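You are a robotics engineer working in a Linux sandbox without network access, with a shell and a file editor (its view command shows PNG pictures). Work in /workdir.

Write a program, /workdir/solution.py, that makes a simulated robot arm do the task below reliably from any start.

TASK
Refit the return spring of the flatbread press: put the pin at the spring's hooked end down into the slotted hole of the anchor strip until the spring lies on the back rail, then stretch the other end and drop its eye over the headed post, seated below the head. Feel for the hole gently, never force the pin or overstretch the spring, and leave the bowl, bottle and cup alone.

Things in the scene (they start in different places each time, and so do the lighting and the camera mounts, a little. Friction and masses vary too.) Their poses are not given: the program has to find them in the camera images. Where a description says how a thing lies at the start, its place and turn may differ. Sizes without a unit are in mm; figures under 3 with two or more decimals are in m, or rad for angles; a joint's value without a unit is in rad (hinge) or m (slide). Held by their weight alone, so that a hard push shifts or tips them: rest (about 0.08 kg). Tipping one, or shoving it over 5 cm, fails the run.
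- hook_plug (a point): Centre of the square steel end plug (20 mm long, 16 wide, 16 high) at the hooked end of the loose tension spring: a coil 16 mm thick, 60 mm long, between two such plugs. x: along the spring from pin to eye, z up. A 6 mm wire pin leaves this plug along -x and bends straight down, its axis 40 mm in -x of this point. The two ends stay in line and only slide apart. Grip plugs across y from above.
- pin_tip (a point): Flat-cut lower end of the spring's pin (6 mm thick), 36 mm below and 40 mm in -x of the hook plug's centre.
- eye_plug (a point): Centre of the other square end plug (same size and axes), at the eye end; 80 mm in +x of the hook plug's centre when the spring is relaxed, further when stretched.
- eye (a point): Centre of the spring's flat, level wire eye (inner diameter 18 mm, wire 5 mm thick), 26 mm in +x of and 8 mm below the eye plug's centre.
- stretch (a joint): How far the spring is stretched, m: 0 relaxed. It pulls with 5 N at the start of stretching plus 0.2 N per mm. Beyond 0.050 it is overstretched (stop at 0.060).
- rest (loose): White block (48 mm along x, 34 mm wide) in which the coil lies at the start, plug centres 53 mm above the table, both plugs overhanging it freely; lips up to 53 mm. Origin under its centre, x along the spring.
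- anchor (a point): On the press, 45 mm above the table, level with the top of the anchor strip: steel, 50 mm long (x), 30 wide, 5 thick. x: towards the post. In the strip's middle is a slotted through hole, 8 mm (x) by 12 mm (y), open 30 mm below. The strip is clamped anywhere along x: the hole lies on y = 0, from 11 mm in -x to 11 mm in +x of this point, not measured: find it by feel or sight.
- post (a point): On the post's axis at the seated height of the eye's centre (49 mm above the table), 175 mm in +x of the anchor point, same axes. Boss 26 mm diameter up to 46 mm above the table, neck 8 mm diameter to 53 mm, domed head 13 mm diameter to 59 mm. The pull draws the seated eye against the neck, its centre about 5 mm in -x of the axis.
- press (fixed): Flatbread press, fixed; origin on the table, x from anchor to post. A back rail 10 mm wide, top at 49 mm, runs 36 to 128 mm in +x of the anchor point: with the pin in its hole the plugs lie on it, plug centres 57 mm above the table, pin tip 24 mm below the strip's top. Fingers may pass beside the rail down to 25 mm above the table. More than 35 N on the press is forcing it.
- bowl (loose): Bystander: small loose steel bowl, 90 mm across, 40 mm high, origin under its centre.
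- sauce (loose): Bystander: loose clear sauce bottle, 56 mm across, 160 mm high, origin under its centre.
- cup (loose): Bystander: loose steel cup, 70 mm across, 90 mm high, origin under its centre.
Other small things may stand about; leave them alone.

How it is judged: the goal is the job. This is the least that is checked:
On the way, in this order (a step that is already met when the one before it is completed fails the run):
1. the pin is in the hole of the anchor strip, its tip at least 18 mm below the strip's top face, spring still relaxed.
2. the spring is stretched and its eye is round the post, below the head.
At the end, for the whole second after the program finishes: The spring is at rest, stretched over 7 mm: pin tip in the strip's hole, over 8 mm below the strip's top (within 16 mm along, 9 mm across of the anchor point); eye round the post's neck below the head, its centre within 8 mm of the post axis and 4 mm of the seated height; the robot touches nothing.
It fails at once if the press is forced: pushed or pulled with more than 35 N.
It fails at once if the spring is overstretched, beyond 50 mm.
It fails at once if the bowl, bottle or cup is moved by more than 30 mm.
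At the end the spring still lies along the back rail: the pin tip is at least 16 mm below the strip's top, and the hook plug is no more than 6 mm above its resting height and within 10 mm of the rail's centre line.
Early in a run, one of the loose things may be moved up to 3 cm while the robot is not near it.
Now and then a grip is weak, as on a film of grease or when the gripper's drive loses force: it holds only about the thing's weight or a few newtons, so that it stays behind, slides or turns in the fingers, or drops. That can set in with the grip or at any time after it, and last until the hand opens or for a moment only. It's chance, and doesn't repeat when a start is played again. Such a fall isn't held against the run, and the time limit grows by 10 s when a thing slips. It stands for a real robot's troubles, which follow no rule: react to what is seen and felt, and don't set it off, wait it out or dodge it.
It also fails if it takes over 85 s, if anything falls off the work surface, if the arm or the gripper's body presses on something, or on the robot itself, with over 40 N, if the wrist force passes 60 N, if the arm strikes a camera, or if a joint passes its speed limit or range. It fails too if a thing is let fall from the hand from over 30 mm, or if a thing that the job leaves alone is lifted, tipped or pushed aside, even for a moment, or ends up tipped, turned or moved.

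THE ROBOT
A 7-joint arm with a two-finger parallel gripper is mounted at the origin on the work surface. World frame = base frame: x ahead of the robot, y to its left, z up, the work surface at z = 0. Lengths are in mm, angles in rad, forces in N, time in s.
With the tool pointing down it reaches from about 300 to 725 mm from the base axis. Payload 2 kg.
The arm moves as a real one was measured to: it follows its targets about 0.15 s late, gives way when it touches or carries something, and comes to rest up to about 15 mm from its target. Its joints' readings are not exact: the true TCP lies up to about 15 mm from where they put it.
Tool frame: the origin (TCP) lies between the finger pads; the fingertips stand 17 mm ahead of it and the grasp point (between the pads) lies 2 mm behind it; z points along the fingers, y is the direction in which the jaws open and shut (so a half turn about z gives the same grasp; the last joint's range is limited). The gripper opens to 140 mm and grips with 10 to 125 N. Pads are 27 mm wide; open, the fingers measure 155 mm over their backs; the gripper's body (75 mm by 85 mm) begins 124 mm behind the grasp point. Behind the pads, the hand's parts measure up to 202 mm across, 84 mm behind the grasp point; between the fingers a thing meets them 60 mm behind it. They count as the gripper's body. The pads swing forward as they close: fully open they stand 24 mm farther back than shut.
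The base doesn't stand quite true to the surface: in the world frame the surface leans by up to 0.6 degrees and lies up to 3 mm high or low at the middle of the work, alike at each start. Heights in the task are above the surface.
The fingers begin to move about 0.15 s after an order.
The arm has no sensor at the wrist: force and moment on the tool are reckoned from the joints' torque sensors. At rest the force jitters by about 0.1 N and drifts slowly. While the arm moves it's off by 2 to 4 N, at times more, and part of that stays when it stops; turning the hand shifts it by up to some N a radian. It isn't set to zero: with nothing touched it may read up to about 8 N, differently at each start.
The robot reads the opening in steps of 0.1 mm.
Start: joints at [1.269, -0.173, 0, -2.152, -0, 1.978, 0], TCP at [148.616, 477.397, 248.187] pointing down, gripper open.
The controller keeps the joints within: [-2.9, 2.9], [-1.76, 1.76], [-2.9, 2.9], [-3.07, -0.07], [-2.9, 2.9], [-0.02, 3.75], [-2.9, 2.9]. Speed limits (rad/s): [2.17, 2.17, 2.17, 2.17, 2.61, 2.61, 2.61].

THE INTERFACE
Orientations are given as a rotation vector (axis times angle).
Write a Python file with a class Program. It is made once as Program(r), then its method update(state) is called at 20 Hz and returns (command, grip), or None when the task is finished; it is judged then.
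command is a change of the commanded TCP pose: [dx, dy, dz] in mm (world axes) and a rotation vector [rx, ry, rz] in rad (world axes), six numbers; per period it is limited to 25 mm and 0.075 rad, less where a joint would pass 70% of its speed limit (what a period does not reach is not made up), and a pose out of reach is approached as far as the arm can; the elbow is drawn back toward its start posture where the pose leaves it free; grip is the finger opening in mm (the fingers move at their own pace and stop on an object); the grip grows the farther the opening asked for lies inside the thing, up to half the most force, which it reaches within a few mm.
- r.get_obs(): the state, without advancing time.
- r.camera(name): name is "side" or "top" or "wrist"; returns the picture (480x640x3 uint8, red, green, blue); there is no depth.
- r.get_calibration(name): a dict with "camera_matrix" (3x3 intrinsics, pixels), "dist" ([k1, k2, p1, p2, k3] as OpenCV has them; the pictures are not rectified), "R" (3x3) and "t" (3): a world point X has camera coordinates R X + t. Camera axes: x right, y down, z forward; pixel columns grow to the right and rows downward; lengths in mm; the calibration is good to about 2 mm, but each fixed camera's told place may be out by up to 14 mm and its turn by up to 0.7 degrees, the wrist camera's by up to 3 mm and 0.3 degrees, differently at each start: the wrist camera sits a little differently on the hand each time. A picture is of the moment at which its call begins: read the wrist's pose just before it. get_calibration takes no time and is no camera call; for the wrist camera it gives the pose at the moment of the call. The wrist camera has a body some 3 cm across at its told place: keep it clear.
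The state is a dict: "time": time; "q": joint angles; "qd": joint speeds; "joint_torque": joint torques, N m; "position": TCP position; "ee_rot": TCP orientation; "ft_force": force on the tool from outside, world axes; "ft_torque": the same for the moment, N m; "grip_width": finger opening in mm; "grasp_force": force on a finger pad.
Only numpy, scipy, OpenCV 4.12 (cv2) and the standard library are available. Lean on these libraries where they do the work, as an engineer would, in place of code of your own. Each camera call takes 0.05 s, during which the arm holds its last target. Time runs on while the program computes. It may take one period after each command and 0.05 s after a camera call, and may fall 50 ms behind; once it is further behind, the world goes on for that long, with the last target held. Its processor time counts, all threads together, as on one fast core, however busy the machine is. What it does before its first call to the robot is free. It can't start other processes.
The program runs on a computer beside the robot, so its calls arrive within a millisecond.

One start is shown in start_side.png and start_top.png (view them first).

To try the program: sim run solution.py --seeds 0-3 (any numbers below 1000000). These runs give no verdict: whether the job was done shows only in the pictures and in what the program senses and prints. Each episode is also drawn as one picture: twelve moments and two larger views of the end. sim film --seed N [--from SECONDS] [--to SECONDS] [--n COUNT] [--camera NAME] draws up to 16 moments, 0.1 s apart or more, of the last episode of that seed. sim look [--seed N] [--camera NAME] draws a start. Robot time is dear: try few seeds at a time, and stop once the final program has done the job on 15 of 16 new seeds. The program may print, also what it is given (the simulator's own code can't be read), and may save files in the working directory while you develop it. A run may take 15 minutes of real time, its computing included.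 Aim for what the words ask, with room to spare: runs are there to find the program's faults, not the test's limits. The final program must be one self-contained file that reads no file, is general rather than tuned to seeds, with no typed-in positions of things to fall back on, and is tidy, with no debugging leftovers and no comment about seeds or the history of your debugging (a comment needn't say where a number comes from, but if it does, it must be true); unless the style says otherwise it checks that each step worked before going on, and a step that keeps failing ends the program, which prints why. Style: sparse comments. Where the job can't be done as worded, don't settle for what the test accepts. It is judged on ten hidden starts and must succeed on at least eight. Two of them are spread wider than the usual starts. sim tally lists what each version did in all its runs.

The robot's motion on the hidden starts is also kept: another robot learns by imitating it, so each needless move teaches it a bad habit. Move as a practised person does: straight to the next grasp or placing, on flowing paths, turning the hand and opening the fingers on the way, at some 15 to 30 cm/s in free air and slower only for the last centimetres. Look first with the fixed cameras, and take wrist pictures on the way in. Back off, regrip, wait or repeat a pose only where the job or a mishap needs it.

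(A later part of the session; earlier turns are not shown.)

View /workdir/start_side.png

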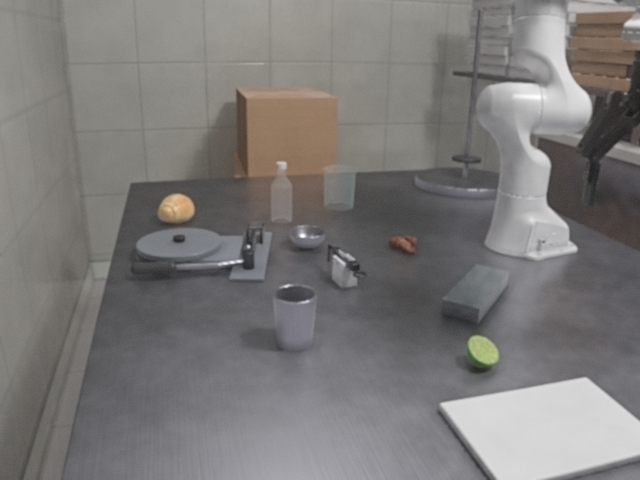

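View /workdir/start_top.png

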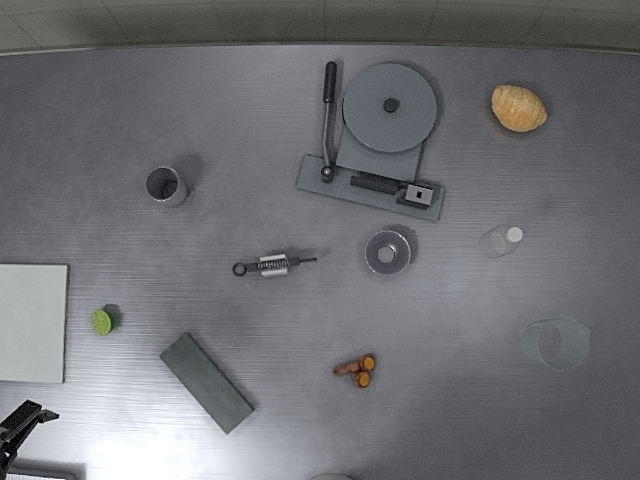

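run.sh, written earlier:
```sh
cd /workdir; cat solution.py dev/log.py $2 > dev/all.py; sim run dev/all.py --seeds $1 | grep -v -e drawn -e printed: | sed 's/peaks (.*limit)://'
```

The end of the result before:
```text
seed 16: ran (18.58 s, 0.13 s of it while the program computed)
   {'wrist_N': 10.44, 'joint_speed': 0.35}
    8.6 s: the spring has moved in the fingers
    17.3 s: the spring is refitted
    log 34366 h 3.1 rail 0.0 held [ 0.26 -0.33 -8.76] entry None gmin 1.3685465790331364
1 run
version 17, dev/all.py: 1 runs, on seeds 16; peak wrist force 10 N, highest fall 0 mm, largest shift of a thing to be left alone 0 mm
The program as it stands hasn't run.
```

```bash
cd /workdir && python3 dev/show.py 34366 l 7.8 13.5 | awk 'NR%2==0' | cut -c1-200 | sed -E 's/ b \[[^]]*\]//'; python3 dev/show.py 34366 n 8 13.5;  sim film --seed 16 --from 8 --to 15.5 --n 16 --camera wrist
```

```text
7.93 insert/lower e [-1.0 -0.4  0.3  0.2  0.2 -0.2] F [ 0.6 -1.7 -0.4] My0.07 w12.3 g62 tip[-23.6  13.7  27.0] eye[-49.2  16.1  51.5] p-0.2
8.08 insert/lower e [-0.7  0.4  0.6  0.1  0.1 -0.1] F [ 0.4 -1.2 -0.8] My0.01 w12.3 g62 tip[-11.3   5.7  26.5] eye[-37.0   7.2  51.0] p-0.2
8.18 insert/lower e [-0.2  0.9  0.6  0.0  0.0 -0.0] F [-0.1 -1.2 -0.7] My0.11 w12.3 g62 tip[-5.7  2.0 26.8] eye[-31.4   2.8  51.1] p-0.1
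8.33 insert/lower e [ 0.6  1.8 -0.5  0.1 -0.0  0.1] F [ 0.4 -0.7  1.9] My0.28 w15.9 g1 tip[-2.0 -1.5 24.7] eye[-27.6  -1.4  48.4] p0.1
8.48 insert/lower e [ 1.8  0.7 -1.8 -0.1 -0.1  0.2] F [-0.1 -1.0  0.9] My0.04 w15.9 g1 tip[-1.9 -0.9 19.8] eye[-27.5  -1.3  43.4] p0.2
8.63 set_down/sli e [ 2.3  0.5  0.3 -0.1 -0.2  0.2] F [-0.8 -0.1  0.4] My0.59 w15.9 g1 tip[-2.2 -0.6 11.1] eye[-27.7  -1.0  34.5] p0.3
8.73 set_down/sli e [ 3.2  0.3  2.4 -0.2 -0.4  0.1] F [-1.4 -2.8 -0.4] My0.80 w15.9 g1 tip[-3.2 -0.3  7.6] eye[-28.6  -0.7  30.6] p0.4
8.83 set_down/sli e [ 3.3  0.6  1.8 -0.1 -0.5  0.1] F [-1.2 -2.0 -0.7] My0.65 w15.9 g1 tip[-3.3 -0.6  8.2] eye[-28.7  -1.0  31.0] p0.5
8.93 set_down/sli e [ 3.5  1.3 -0.1  0.0 -0.5  0.1] F [-2.7 -2.2 -1.2] My1.01 w15.9 g2 tip[-3.5 -1.4 10.2] eye[-28.9  -1.6  32.8] p0.5
9.03 set_down/sli e [ 3.6  1.6 -1.0  0.1 -0.6  0.1] F [-2.2 -1.4 -1.1] My0.96 w15.9 g2 tip[-3.7 -1.6 11.0] eye[-29.1  -1.8  33.5] p0.6
9.18 set_down/sli e [ 1.9  0.7  0.1 -0.0 -0.5  0.1] F [-1.8 -1.3  0.1] My0.80 w15.9 g1 tip[-2.1 -0.7  9.9] eye[-27.5  -0.9  32.7] p0.5
9.28 set_down/sli e [-0.1  0.9 -0.1  0.0 -0.3  0.0] F [-1.7 -2.4  0.0] My0.78 w15.9 g1 tip[-0.1 -0.9 10.1] eye[-25.5  -0.9  33.2] p0.3
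9.38 set_down/sli e [-0.6  0.8 -1.0  0.0 -0.3  0.0] F [-1.1 -2.0  0.6] My0.62 w15.9 g1 tip[ 0.4 -0.9 10.4] eye[-25.1  -0.9  33.8] p0.3
9.48 set_down/sli e [-0.8  0.3 -1.7  0.0 -0.2  0.1] F [-1.0 -1.7  1.0] My0.46 w15.9 g1 tip[ 0.6 -0.4  9.5] eye[-24.9  -0.5  33.1] p0.2
9.58 set_down/sli e [-1.6 -0.1 -2.3  0.0 -0.0  0.0] F [-0.2 -1.3  1.7] My0.34 w15.9 g1 tip[ 1.5  0.1  6.9] eye[-24.1   0.1  30.8] p0.0
9.68 set_down/sli e [-2.3 -0.9 -2.2  0.0  0.1  0.0] F [ 1.3 -1.3  3.0] My-0.21 w15.9 g1 tip[ 2.2  0.9  2.2] eye[-23.5   0.8  26.3] p-0.1
9.78 set_down/sli e [-3.8 -0.8 -1.5  0.0  0.2 -0.1] F [ 2.3 -2.3  2.2] My-0.45 w15.9 g1 tip[ 3.7  0.8 -4.0] eye[-22.0   1.0  20.4] p-0.2
9.88 set_down/sli e [-4.4 -0.8 -0.6 -0.0  0.2 -0.1] F [ 1.7 -1.0  3.6] My-0.27 w15.9 g1 tip[  4.3   0.8 -10.7] eye[-21.4   1.0  13.9] p-0.2
9.98 set_down/sli e [-4.4 -0.6  0.0 -0.0  0.3 -0.1] F [ 0.8 -1.3  5.0] My0.01 w15.9 g3 tip[  4.4   0.6 -16.5] eye[-21.3   0.8   8.2] p-0.3
10.08 set_down/sli e [-3.6 -0.5 -2.2 -0.0  0.3  0.0] F [ 3.6 -0.5  5.4] My-0.97 w15.9 g3 tip[  3.6   0.5 -18.2] eye[-22.2   0.5   6.5] p-0.3
10.18 set_down/sli e [-3.6 -0.5 -4.3  0.0  0.4  0.0] F [ 2.8 -0.7  6.2] My-0.71 w15.9 g3 tip[  3.5   0.5 -18.6] eye[-22.3   0.4   6.3] p-0.4
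10.28 set_down/sli e [-3.0 -0.7 -3.9  0.0  0.4  0.1] F [ 2.3 -0.4  6.2] My-0.57 w15.9 g3 tip[  2.9   0.7 -20.0] eye[-22.9   0.4   5.0] p-0.4
10.38 set_down/sli e [-2.2 -0.8 -2.3  0.1  0.4  0.2] F [ 2.8 -0.5  6.2] My-0.72 w15.9 g3 tip[  2.2   0.8 -21.7] eye[-23.7   0.4   3.4] p-0.4
10.53 let_go e [-1.6 -0.9 -1.0  0.0  0.4  0.2] F [ 3.6 -0.6  6.2] My-0.82 w15.9 g3 tip[  1.6   0.9 -23.0] eye[-24.2   0.3   2.2] p-0.4
10.63 let_go e [-1.5 -0.8 -0.9  0.0  0.4  0.2] F [ 2.9 -0.8  6.5] My-0.63 w15.9 g3 tip[  1.5   0.8 -23.1] eye[-24.3   0.4   1.9] p-0.4
10.73 let_go/move e [ 1.2 -0.4  0.9 -0.0  0.1  0.0] F [ 0.6 -1.9  0.9] My0.01 w38.3 g0 tip[ -1.2   0.3 -24.9] eye[-26.8   0.2  -0.7] p-0.1
10.83 let_go/move e [ 3.3 -0.9  4.3 -0.2 -0.1  0.1] F [-0.2 -0.7  1.1] My0.29 w48.0 g0 tip[ -3.3   0.9 -28.1] eye[-28.9   0.7  -4.2] p0.1
10.93 let_go/move e [ 2.2  0.4  5.4 -0.1 -0.0 -0.0] F [ 0.5 -0.8 -0.1] My0.04 w48.0 g0 tip[ -2.2  -0.4 -26.9] eye[-27.8  -0.4  -2.9] p0.0
11.03 let_go/move e [ 0.0  3.1  5.2  0.1  0.0 -0.1] F [ 0.4 -2.1 -0.6] My0.07 w48.0 g0 tip[ -0.0  -3.0 -19.6] eye[-25.6  -2.7   4.5] p-0.1
11.13 let_go/move e [-0.3  4.0  4.0  0.1 -0.0 -0.1] F [ 0.1 -3.0 -0.3] My0.10 w48.0 g0 tip[ 0.4 -3.8 -6.8] eye[-25.3  -3.5  17.4] p-0.1
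11.23 let_go/move e [ 0.3  3.3  1.2  0.1 -0.0 -0.1] F [ 0.3 -2.4  1.2] My0.09 w48.0 g0 tip[-0.3 -3.0  9.0] eye[-25.9  -2.8  33.3] p-0.2
11.33 let_go/move e [ 0.8  1.7 -2.3  0.2  0.0 -0.1] F [ 0.8 -2.1  1.8] My-0.04 w48.0 g0 tip[-0.7 -1.2 22.7] eye[-26.4  -1.2  47.3] p-0.2
11.48 pick e [ 0.2 -0.5 -3.7  0.1  0.0 -0.1] F [ 0.1 -1.7  1.4] My0.09 w48.0 g0 
11.63 pick e [ 0.8 -1.1 -0.1 -0.1 -0.1 -0.1] F [ 0.2 -1.5  0.5] My-0.03 w48.0 g0 
11.73 pick e [ 1.3 -0.6  2.5 -0.1 -0.1 -0.0] F [ 0.1 -1.3  0.5] My0.14 w48.0 g0 
11.88 pick e [ 0.4  0.5  0.0 -0.0 -0.1 -0.0] F [ 0.7 -2.4  1.6] My0.04 w48.0 g0 
12.03 pick e [-0.0 -0.0 -1.9 -0.1 -0.1 -0.0] F [ 0.3 -0.9  3.4] My0.11 w48.0 g0 
12.13 pick e [ 0.5 -1.0  0.8 -0.1 -0.1 -0.0] F [-0.2 -1.0  0.2] My0.17 w48.0 g0 
12.28 pick e [ 0.3 -0.1  2.7 -0.1 -0.0  0.0] F [ 0.3 -1.3  0.5] My0.13 w48.0 g0 
12.38 pick e [ 0.1  0.7  2.7 -0.0 -0.0  0.0] F [ 0.2 -2.1  2.5] My0.29 w48.0 g0 
12.48 pick e [ 0.1  0.7  0.7 -0.0 -0.0  0.0] F [-0.2 -2.2  2.1] My0.31 w48.0 g0 
12.58 pick e [ 0.1  0.0  0.6 -0.0 -0.0  0.0] F [-0.1 -1.8  0.6] My0.19 w48.0 g0 
12.68 pick e [ 0.1 -0.4  1.8 -0.0 -0.1 -0.0] F [-0.6 -1.7  0.5] My0.33 w48.0 g0 
12.78 pick e [ 0.1 -0.4  1.8 -0.0 -0.1 -0.0] F [-1.0 -2.7  1.3] My0.40 w38.1 g0 
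12.88 pick e [-0.1 -0.1  1.6  0.0 -0.0 -0.0] F [-1.0  0.6  8.9] My0.49 w13.8 g36 
13.03 hook/move_st e [-0.5  0.5  0.4  0.1  0.0 -0.0] F [ 0.2 -2.2 -1.3] My0.01 w12.4 g63 tip[  1.7  -0.7 -23.7] eye[-24.1  -1.0   0.7] p-0.2
13.18 hook/move_st e [-1.2 -0.2  1.0 -0.0  0.0 -0.0] F [ 0.3 -1.7  0.0] My0.10 w12.4 g63 tip[  0.7  -0.3 -24.5] eye[-25.3  -0.9   0.4] p-0.4
13.28 hook/move_st e [-0.4 -0.2  1.6 -0.0 -0.2  0.1] F [ 0.7 -2.5  0.4] My0.16 w12.4 g63 tip[ -0.2  -0.0 -24.6] eye[-26.3  -1.0   1.1] p-0.7
13.43 hook/move_st e [ 0.7  0.2  2.0 -0.0 -0.6  0.2] F [ 2.5 -2.2 -1.7] My-0.64 w12.4 g63 tip[ -0.2   0.1 -24.6] eye[-27.3  -1.4   5.6] p-2.5
21 8.03 track_press [ 664.91 -134.83    4.19   84.98    0.47    0.03] 3.4 0.62
22 8.23 track_press [ 664.81 -134.36    5.55   84.96    0.36   -0.02] 3.4 0.69
23 8.43 multi [  1.12   0.57 -11.92  -0.26  -0.83  -0.01] -0.0 0.42
23 8.43 multi [  1.11   0.15 -11.48  -0.34  -3.45  -0.01] -0.0 0.37
23 8.43 multi [  0.12  -0.00 -10.75  -0.05 -10.98  -0.02] 0.0 0.76
23 8.43 multi [  0.07   0.00 -10.71  -0.04 -11.06  -0.03] 0.0 0.76
23 8.43 multi [ -1.16  -0.05 -11.21   0.24 -15.32  -0.12] 0.0 0.65
23 8.43 multi [  0.25  -0.14 -10.82   0.70 -23.04  -0.34] -0.0 0.48
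23 8.43 multi [ -0.82  -0.17 -11.54   1.08 -31.46  -0.65] -0.0 0.42
23 8.43 multi [ -1.73  -0.42 -11.32   1.38 -41.13  -0.99] -0.0 0.38
23 8.43 multi [ -1.23  -0.04 -11.18   0.81 -51.46  -0.71] -0.0 0.30
23 8.43 multi [ -0.46   0.38 -10.84  -1.17 -58.09   0.89] 0.0 0.43
24 8.53 multi [  1.08   0.63 -12.86  -0.12   0.26  -0.01] -0.0 0.42
24 8.53 multi [  0.79   0.00 -11.34  -0.04  -7.49  -0.01] -0.0 0.70
24 8.53 multi [  0.75   0.00 -11.33  -0.03  -7.60  -0.02] -0.0 0.69
24 8.53 multi [  0.73   0.03 -11.33  -0.01  -7.66  -0.03] -0.0 0.70
24 8.53 multi [ -1.02  -0.10  -7.87   0.30 -15.62  -0.12] 0.0 0.54
24 8.53 multi [ -0.29  -0.26 -10.82   0.66 -20.67  -0.33] -0.0 0.46
24 8.53 multi [  0.87  -0.10 -10.75   1.31 -30.91  -0.75] -0.0 0.33
24 8.53 multi [  0.44   0.35 -11.01   0.30 -40.43  -0.27] -0.0 0.21
24 8.53 multi [  0.84   0.83 -10.90  -1.09 -48.93   0.72] 0.0 0.35
24 8.53 multi [ -0.93   0.40 -11.43  -0.55 -58.36   0.36] -0.0 0.44
25 9.08 multi [  2.32   0.29 -11.35   0.09   4.43   0.01] -0.0 0.40
25 9.08 multi [  2.62  -0.32 -10.04  -0.09   0.54  -0.01] -0.0 0.37
25 9.08 multi [  2.58  -0.35 -10.77   0.13  -2.84  -0.03] -0.0 0.52
25 9.08 multi [  1.51  -0.50  -9.30   0.61 -11.95  -0.16] -0.0 0.38
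25 9.08 multi [ -0.46   0.10  -8.88  -0.67 -17.44   0.15] 0.0 0.60
25 9.08 multi [ -1.07   0.00 -11.35  -0.15 -26.32   0.00] -0.0 0.40
25 9.08 multi [  0.78   0.33 -11.30   0.46 -34.97  -0.32] -0.0 0.29
25 9.08 multi [  0.17  -0.07 -10.49   0.76 -44.23  -0.58] -0.0 0.39
25 9.08 multi [  0.51   0.05 -10.63   1.31 -49.17  -1.08] -0.0 0.35
25 9.08 multi [ -0.53   0.69 -11.46  -1.53 -59.19   1.19] 0.0 0.37
26 10.43 multi [  0.90  -0.22 -10.93  -0.44   2.71  -0.04] -0.0 0.67
26 10.43 multi [  0.86  -0.22 -10.93  -0.43   2.55  -0.02] -0.0 0.66
26 10.43 multi [ 1.26 -0.07 -9.71 -0.04 -2.52 -0.02] -0.0 0.58
26 10.43 multi [  0.61  -0.25  -8.67   0.30 -10.00  -0.09] 0.0 0.61
26 10.43 multi [  0.49  -0.25  -9.46   0.43 -11.33  -0.18] -0.0 0.55
26 10.43 multi [ -0.81  -0.04 -11.25   0.31 -26.55  -0.19] -0.0 0.14
26 10.43 multi [  0.23  -0.17 -10.05   0.13 -32.21  -0.14] -0.0 0.16
26 10.43 multi [  0.66   0.54 -10.47  -1.30 -40.73   0.76] 0.0 0.32
26 10.43 multi [  0.41   0.58 -10.75  -1.07 -48.53   0.71] 0.0 0.32
26 10.43 multi [  0.55   0.17 -10.26  -0.44 -56.97   0.26] 0.0 0.34
27 11.38 track_press [ 664.63 -134.00    6.22   84.80    0.15    0.08] 3.3 0.71
27 11.38 fit_pinned [676.01 -11.76  62.97  84.45   0.12  -0.83] 0.0 0.71
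28 11.58 fit_pinned [676.13 -11.90  63.05  84.46   0.10  -0.88] 0.0 0.69
29 11.78 fit_pinned [676.14 -11.68  63.16  84.45   0.06  -0.94] 0.0 0.72
30 11.98 fit_pinned [675.96 -11.47  63.16  84.51   0.05  -0.99] 0.0 0.70
31 12.18 fit_pinned [675.78 -10.70  63.17  84.56   0.03  -1.04] -0.0 0.69
32 12.93 pick [ 0.26 -0.33 -8.76 -0.16 -0.03 -0.01] 0.0 0.55
33 13.13 track_press [ 664.38 -132.22    6.36   84.88    0.16    0.08] 3.3 0.64
34 13.33 track_press [ 664.27 -132.49    6.59   84.91    0.15    0.08] 3.3 0.72
picture: /workdir/pics/part_7_16.png
```

```bash
cd /workdir && sed -i 's/>45:/>25:/' dev/fE.py && sh dev/run.sh 17 dev/fE.py; sim tally | tail -2; sim film --seed 17 --from 5 --to 20 --n 16 --camera wrist
```

```text
seed 17: ran (60.72 s, 0.87 s of it while the program computed)
   {'wrist_N': 3.42, 'joint_speed': 0.46}
    7.3 s: the spring has moved in the fingers
    10.8 s: the spring is not under the hand; looking from above
    23.8 s: the hand does not get to the spring
    24.6 s: the spring is not under the hand; looking from above
    38.7 s: the hand does not get to the spring
    39.5 s: the spring is not under the hand; looking from above
    54.3 s: the hand does not get to the spring
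    55.0 s: the spring is not under the hand; looking from above
    Stopped: the top camera does not show the spring in its rest or on its side
    log 16680 h -6.7 rail 0.0 held None entry None gmin 1.4134626276791096
1 run
version 18, dev/all.py: 1 runs, on seeds 17; peak wrist force 3 N, highest fall 20 mm, largest shift of a thing to be left alone 0 mm
The program as it stands hasn't run.
picture: /workdir/pics/part_8_17.png
```

```bash
cd /workdir && sim film --seed 17 --from 6.8 --to 9.8 --n 16 --camera wrist; python3 dev/show.py 16680 l 6.8 10 | cut -c1-200 | sed -E 's/ b \[[^]]*\]//' | awk 'NR%2'; python3 dev/show.py 16680 n 10 25 | head -60; ls -t pics | head -3
```

View /workdir/pics/part_8_17.png

```text
picture: /workdir/pics/part_9_17.png
6.83 insert/lower e [-0.1 -1.5 -0.7  0.2 -0.0 -0.4] F [-1.8 -1.2 -2.9] My0.07 w12.3 g62 tip[-166.1  137.2   31.9] eye[-204.9  166.8   55.9] p0.0
6.93 insert/lower e [-1.2  0.1 -1.4  0.3 -0.0 -0.5] F [-1.1 -1.3 -3.4] My-0.38 w12.3 g62 tip[-154.5  127.5   32.4] eye[-193.0  155.5   56.3] p0.0
7.08 insert/lower e [ 0.2 -1.6 -1.6  0.4 -0.0 -0.5] F [-0.3 -2.0 -1.6] My-0.05 w15.9 g2 tip[-136.6  116.9   28.4] eye[-174.1  139.8   52.2] p0.1
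7.23 insert/lower e [ 0.7 -1.5 -1.3  0.4 -0.0 -0.5] F [-2.1 -1.7 -1.5] My0.01 w15.9 g2 tip[-116.9   99.4   28.4] eye[-153.9  119.2   52.2] p0.1
7.38 set_down/ret e [-2.1 -0.4 -1.2  0.5 -0.0 -0.4] F [ 0.0 -2.4 -0.5] My-0.14 w15.9 g1 tip[-93.4  79.8  28.8] eye[-130.0   96.4   52.7] p0.0
7.48 set_down/ret e [-4.2  4.3  0.7  0.2 -0.2 -0.3] F [ 2.6 -3.7 -0.6] My-0.45 w15.9 g1 tip[-85.9  71.6  27.5] eye[-122.3   86.9   51.0] p0.2
7.58 set_down/ret e [-1.2  4.5  3.4 -0.2 -0.2  0.1] F [ 0.5 -1.4 -2.1] My-0.08 w15.9 g1 tip[-88.8  71.8  26.0] eye[-125.0   86.1   49.4] p0.2
7.68 set_down/ret e [ 2.8  2.1  4.3 -0.3 -0.2  0.5] F [-1.5 -1.8 -3.8] My0.06 w15.9 g1 tip[-93.2  75.0  29.1] eye[-129.4   88.1   52.6] p0.2
7.78 set_down/ret e [ 3.5  0.9  3.5 -0.3 -0.1  0.5] F [-0.5 -1.2 -3.0] My0.23 w15.9 g1 tip[-94.0  76.1  37.8] eye[-130.2   89.3   61.4] p0.1
7.88 set_down/ret e [ 1.1  1.2  1.5 -0.1  0.0  0.2] F [ 0.4 -2.2 -1.7] My0.24 w15.9 g1 tip[-91.4  75.5  50.8] eye[-127.8   89.4   74.8] p0.0
7.98 set_down/ret e [-0.1  1.2  0.3 -0.1  0.0  0.1] F [-0.7 -0.9 -2.5] My-0.26 w15.9 g2 tip[-90.2  75.4  65.4] eye[-126.5   89.6   89.4] p0.0
8.08 set_down/ret e [-0.3  0.4  0.1 -0.0  0.1  0.1] F [ 1.7 -2.1 -3.0] My0.09 w15.9 g1 tip[-89.9  76.2  79.1] eye[-126.3   90.5  103.4] p-0.1
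8.18 set_down/ret e [ 0.5  0.3 -1.3  0.1  0.1  0.1] F [-0.1 -2.1 -0.3] My0.08 w15.9 g0 tip[-90.8  76.2  92.6] eye[-127.2   90.5  116.8] p-0.1
8.28 set_down/ret e [ 0.7  0.4 -3.7  0.2  0.1  0.1] F [-0.5 -2.5 -0.4] My-0.07 w15.9 g0 tip[-91.1  76.1 103.9] eye[-127.5   90.6  128.1] p-0.1
8.38 set_down/ret e [-0.1  0.0 -3.7  0.1  0.1  0.1] F [ 0.0 -2.3  0.0] My-0.06 w6.0 g0 tip[-91.4  77.6 109.0] eye[-127.9   92.1  133.3] p-0.1
8.48 set_down/ret e [-0.1  0.6 -1.9 -0.1  0.0  0.3] F [ 0.4 -2.3  0.5] My-0.02 w0.0 g0 tip[-94.2  79.8 109.2] eye[-130.6   94.3  133.1] p0.0
8.58 set_down/ret e [ 0.9  1.5  0.5 -0.3 -0.0  0.4] F [ 1.1 -1.7 -1.2] My0.12 w9.9 g0 tip[-100.1   83.3  107.0] eye[-136.5   98.1  130.9] p0.1
8.68 set_down/ret e [ 1.9  2.6  1.7 -0.5 -0.0  0.5] F [ 2.0 -3.9 -1.6] My0.32 w15.9 g0 tip[-108.1   88.4  105.7] eye[-144.6  104.0  129.6] p0.1
8.78 set_down/ret e [ 2.1  2.9  1.1 -0.6 -0.0  0.6] F [-0.3 -3.4 -1.2] My-0.12 w15.9 g0 tip[-117.4   95.9  106.3] eye[-154.0  112.8  130.2] p0.0
8.88 set_down/ret e [ 1.9  2.3 -0.2 -0.6  0.0  0.6] F [-0.2 -3.0 -0.8] My-0.07 w6.0 g0 tip[-127.9  105.6  107.4] eye[-164.8  124.0  131.4] p0.0
8.98 set_down/ret e [ 1.7  1.3 -0.7 -0.6  0.1  0.6] F [ 0.8 -2.6 -0.3] My0.19 w0.0 g0 tip[-139.5  116.3  107.9] eye[-176.6  136.6  131.9] p-0.0
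9.08 set_down/ret e [ 1.9  0.3 -0.4 -0.6  0.1  0.6] F [ 0.4 -2.1 -1.2] My0.12 w9.9 g0 tip[-151.7  127.3  107.6] eye[-189.1  149.5  131.6] p-0.0
9.18 set_down/ret e [ 1.9 -0.4 -0.2 -0.5  0.1  0.6] F [ 0.4 -1.9 -1.5] My0.18 w15.9 g0 tip[-163.3  137.6  107.3] eye[-201.0  161.7  131.4] p-0.1
9.28 set_down/ret e [ 1.4 -0.9 -0.4 -0.4  0.1  0.5] F [-0.7 -1.9 -0.0] My0.02 w15.9 g0 tip[-173.4  146.7  107.3] eye[-211.4  172.7  131.5] p-0.1
9.38 set_down/ret e [ 0.8 -1.3 -0.6 -0.3  0.1  0.5] F [-0.5 -2.6 -1.4] My-0.00 w6.0 g0 tip[-181.6  154.3  107.6] eye[-220.0  182.1  131.7] p-0.1
9.48 set_down/ret e [ 0.3 -1.8 -0.7 -0.1  0.1  0.3] F [-0.3 -1.4 -0.8] My0.09 w0.0 g0 tip[-187.9  160.3  107.7] eye[-226.5  189.4  131.8] p-0.0
9.58 set_down/ret e [-0.3 -2.0 -0.8 -0.0  0.1  0.2] F [-0.7 -1.4 -1.5] My-0.02 w9.9 g0 tip[-191.9  164.1  107.8] eye[-230.8  194.3  131.8] p-0.0
9.68 set_down/ret e [-1.0 -1.8 -0.7  0.1  0.1  0.1] F [-1.6 -1.4 -2.4] My-0.31 w15.9 g0 tip[-193.6  165.9  107.7] eye[-232.6  196.9  131.7] p-0.0
9.78 set_down/ret e [-1.2 -1.4 -0.7  0.1  0.1 -0.0] F [-0.9 -2.4 -2.8] My-0.18 w15.9 g0 tip[-194.2  166.0  107.7] eye[-233.3  197.4  131.7] p-0.0
9.88 let_go e [-1.0 -0.9 -0.5  0.1  0.1 -0.1] F [-0.9 -1.7 -1.0] My-0.15 w6.0 g0 tip[-194.3  165.4  107.6] eye[-233.4  197.0  131.6] p0.0
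9.98 let_go e [-0.8 -0.8  0.1  0.1  0.0 -0.1] F [ 0.4 -1.3 -0.0] My0.16 w0.0 g0 tip[-194.5  165.2  107.0] eye[-233.6  196.8  130.9] p0.0
20 10.78 fit_lying [ 450.96 -161.34   56.38   98.36   -0.01   -0.01] -0.0 0.08
20 10.78 fit_lying [ 455.21 -217.36   40.51   96.75   -0.01   -0.01] -0.0 0.27
21 14.38 find_from_above [ 665.70   99.27   52.80 -172.78   -0.00   -0.01] -0.0 0.53
21 14.38 find_from_above [ 637.25   69.86   53.30   89.57    0.00    0.00] 0.0 0.48
21 14.38 find_from_above [ 547.62 -139.19   53.05  -74.87   -0.00    0.01] 0.0 0.69
21 14.38 find_from_above [637.80  68.04  53.76  84.08  -0.00   0.01] 0.0 0.56
21 14.38 find_from_above [791.27 109.42  16.18   1.16  -0.00  -0.00] -0.0 0.70
21 14.38 find_from_above [582.13  43.83  15.94 -98.77   0.00   0.00] -0.0 0.71
21 14.38 find_from_above [ 551.29 -140.52   16.08  -75.60    0.00    0.00] 0.0 0.55
21 14.38 find_from_above [790.17 110.89  16.00  -3.79  -0.00  -0.00] -0.0 0.52
21 14.38 find_from_above [577.76 -10.42  15.91  88.98  -0.00  -0.00] 0.0 0.65
21 14.38 find_from_above [ 243.32  208.01   16.06 -133.64    0.00   -0.00] -0.0 0.59
21 14.38 find_from_above [ 725.50  105.79   16.00 -173.17   -0.00   -0.00] 0.0 0.52
21 14.38 find_from_above [ 551.35 -141.04   16.03  -75.62    0.00    0.00] 0.0 0.58
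22 16.68 fit_lying [582.16  43.20  16.00 -98.63  -0.38   0.04] -0.0 0.10
22 16.68 fit_lying [ 514.42   51.52    4.44 -103.99    0.47    0.10] -0.0 0.19
23 16.88 fit_lying [582.20  43.81  15.98 -98.61  -0.36   0.00] 0.0 0.09
23 16.88 fit_lying [524.97  93.78   5.92 -95.72   0.05  -0.03] 0.0 0.13
24 17.08 fit_lying [583.24  43.65  16.19 -98.74  -0.06   0.01] 0.0 0.10
24 17.08 fit_lying [524.14  -0.16   4.82 -99.26   0.03   0.11] 0.0 0.12
25 17.28 fit_lying [580.70  43.39  15.76 -98.80   0.08  -0.02] -0.0 0.06
25 17.28 fit_lying [626.72  25.19   3.86 -95.54  -0.46  -0.17] -0.0 0.64
26 17.48 fit_lying [582.06  43.36  15.94 -98.85   0.03  -0.00] -0.0 0.01
26 17.48 fit_lying [617.64  27.17   4.55 -98.37   0.34  -0.14] -0.0 0.42
27 17.68 fit_lying [582.01  43.30  15.90 -98.72  -0.10  -0.22] 0.0 0.09
27 17.68 fit_lying [615.63  26.29   3.72 -98.51  -0.84  -0.54] -0.0 0.37
28 17.88 fit_lying [582.15  43.22  15.90 -98.32   0.02  -0.12] -0.0 0.12
28 17.88 fit_lying [614.54  27.17   3.57 -98.37  -0.72  -1.21] 0.0 0.33
29 18.08 fit_lying [582.64  44.18  16.02 -98.47   0.31   0.32] -0.0 0.12
29 18.08 fit_lying [612.70  26.06  25.06 -97.93  -0.15  -0.38] -0.0 0.30
30 18.28 fit_lying [582.43  43.92  16.04 -98.51   0.17   0.35] -0.0 0.13
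30 18.28 fit_lying [612.96  27.77  12.40 -98.15  -0.74  -0.96] 0.0 0.29
31 18.48 fit_lying [582.45  43.43  15.91 -98.37   0.02  -0.11] -0.0 0.14
31 18.48 fit_lying [612.34  28.71  10.31 -98.45  -1.03   0.00] 0.0 0.23
32 18.68 fit_lying [582.69  44.41  16.07 -98.26   0.45   0.15] -0.0 0.15
32 18.68 fit_lying [611.47  29.41   5.33 -98.74  -0.08   0.60] -0.0 0.27
33 18.88 fit_lying [582.69  44.23  16.03 -98.27   0.12   0.30] 0.0 0.14
33 18.88 fit_lying [611.80  29.52   4.20 -98.68  -0.44   0.21] 0.0 0.30
34 19.08 fit_lying [582.62  43.93  16.00 -98.28  -0.01   0.58] 0.0 0.14
34 19.08 fit_lying [611.76  29.76   5.12 -98.68  -0.38  -0.29] 0.0 0.29
35 19.28 fit_lying [582.29  43.14  15.98 -98.36  -0.03   0.24] -0.0 0.13
35 19.28 fit_lying [612.53  28.81  11.62 -98.22  -1.28  -1.07] 0.0 0.27
36 19.48 fit_lying [582.35  44.04  16.03 -98.38  -0.04   0.36] 0.0 0.15
36 19.48 fit_lying [612.47  29.06   7.76 -98.14   0.17  -0.84] -0.0 0.27
37 19.68 fit_lying [582.39  44.37  16.08 -98.47   0.24   0.52] 0.0 0.15
37 19.68 fit_lying [612.18  28.48  14.66 -98.23  -0.38  -0.71] 0.0 0.30
38 19.88 fit_lying [582.27  43.44  15.98 -98.45   0.03   0.41] 0.0 0.13
38 19.88 fit_lying [612.53  29.64   6.09 -98.41  -0.20  -0.95] 0.0 0.28
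39 20.08 fit_lying [582.58  44.68  16.04 -98.46   0.09   0.31] 0.0 0.14
39 20.08 fit_lying [612.58  29.45   4.94 -98.38  -0.70  -1.22] 0.0 0.29
40 20.28 fit_lying [582.17  44.18  16.12 -98.39   0.31   0.37] -0.0 0.14
40 20.28 fit_lying [612.57  29.19   4.54 -98.42  -0.78  -1.32] 0.0 0.28
41 20.48 fit_lying [582.19  42.90  16.06 -98.44  -0.09   0.58] -0.0 0.15
41 20.48 fit_lying [612.51  29.32   4.82 -98.53  -0.71  -1.03] 0.0 0.28
42 20.68 fit_lying [582.44  43.71  15.99 -98.35   0.01   0.39] 0.0 0.15
42 20.68 fit_lying [612.45  29.32   4.34 -98.60  -0.98  -1.48] 0.0 0.27
43 20.88 fit_lying [582.46  43.93  16.02 -98.36   0.08   0.53] 0.0 0.14
43 20.88 fit_lying [612.31  29.26   5.86 -98.53  -0.52  -1.13] 0.0 0.30
44 21.08 fit_lying [582.22  43.74  16.03 -98.36   0.06   0.32] 0.0 0.15
44 21.08 fit_lying [612.50  29.38   5.61 -98.44  -0.44  -1.02] 0.0 0.28
part_9_17.png
part_8_17.png
film_42_17.png
```

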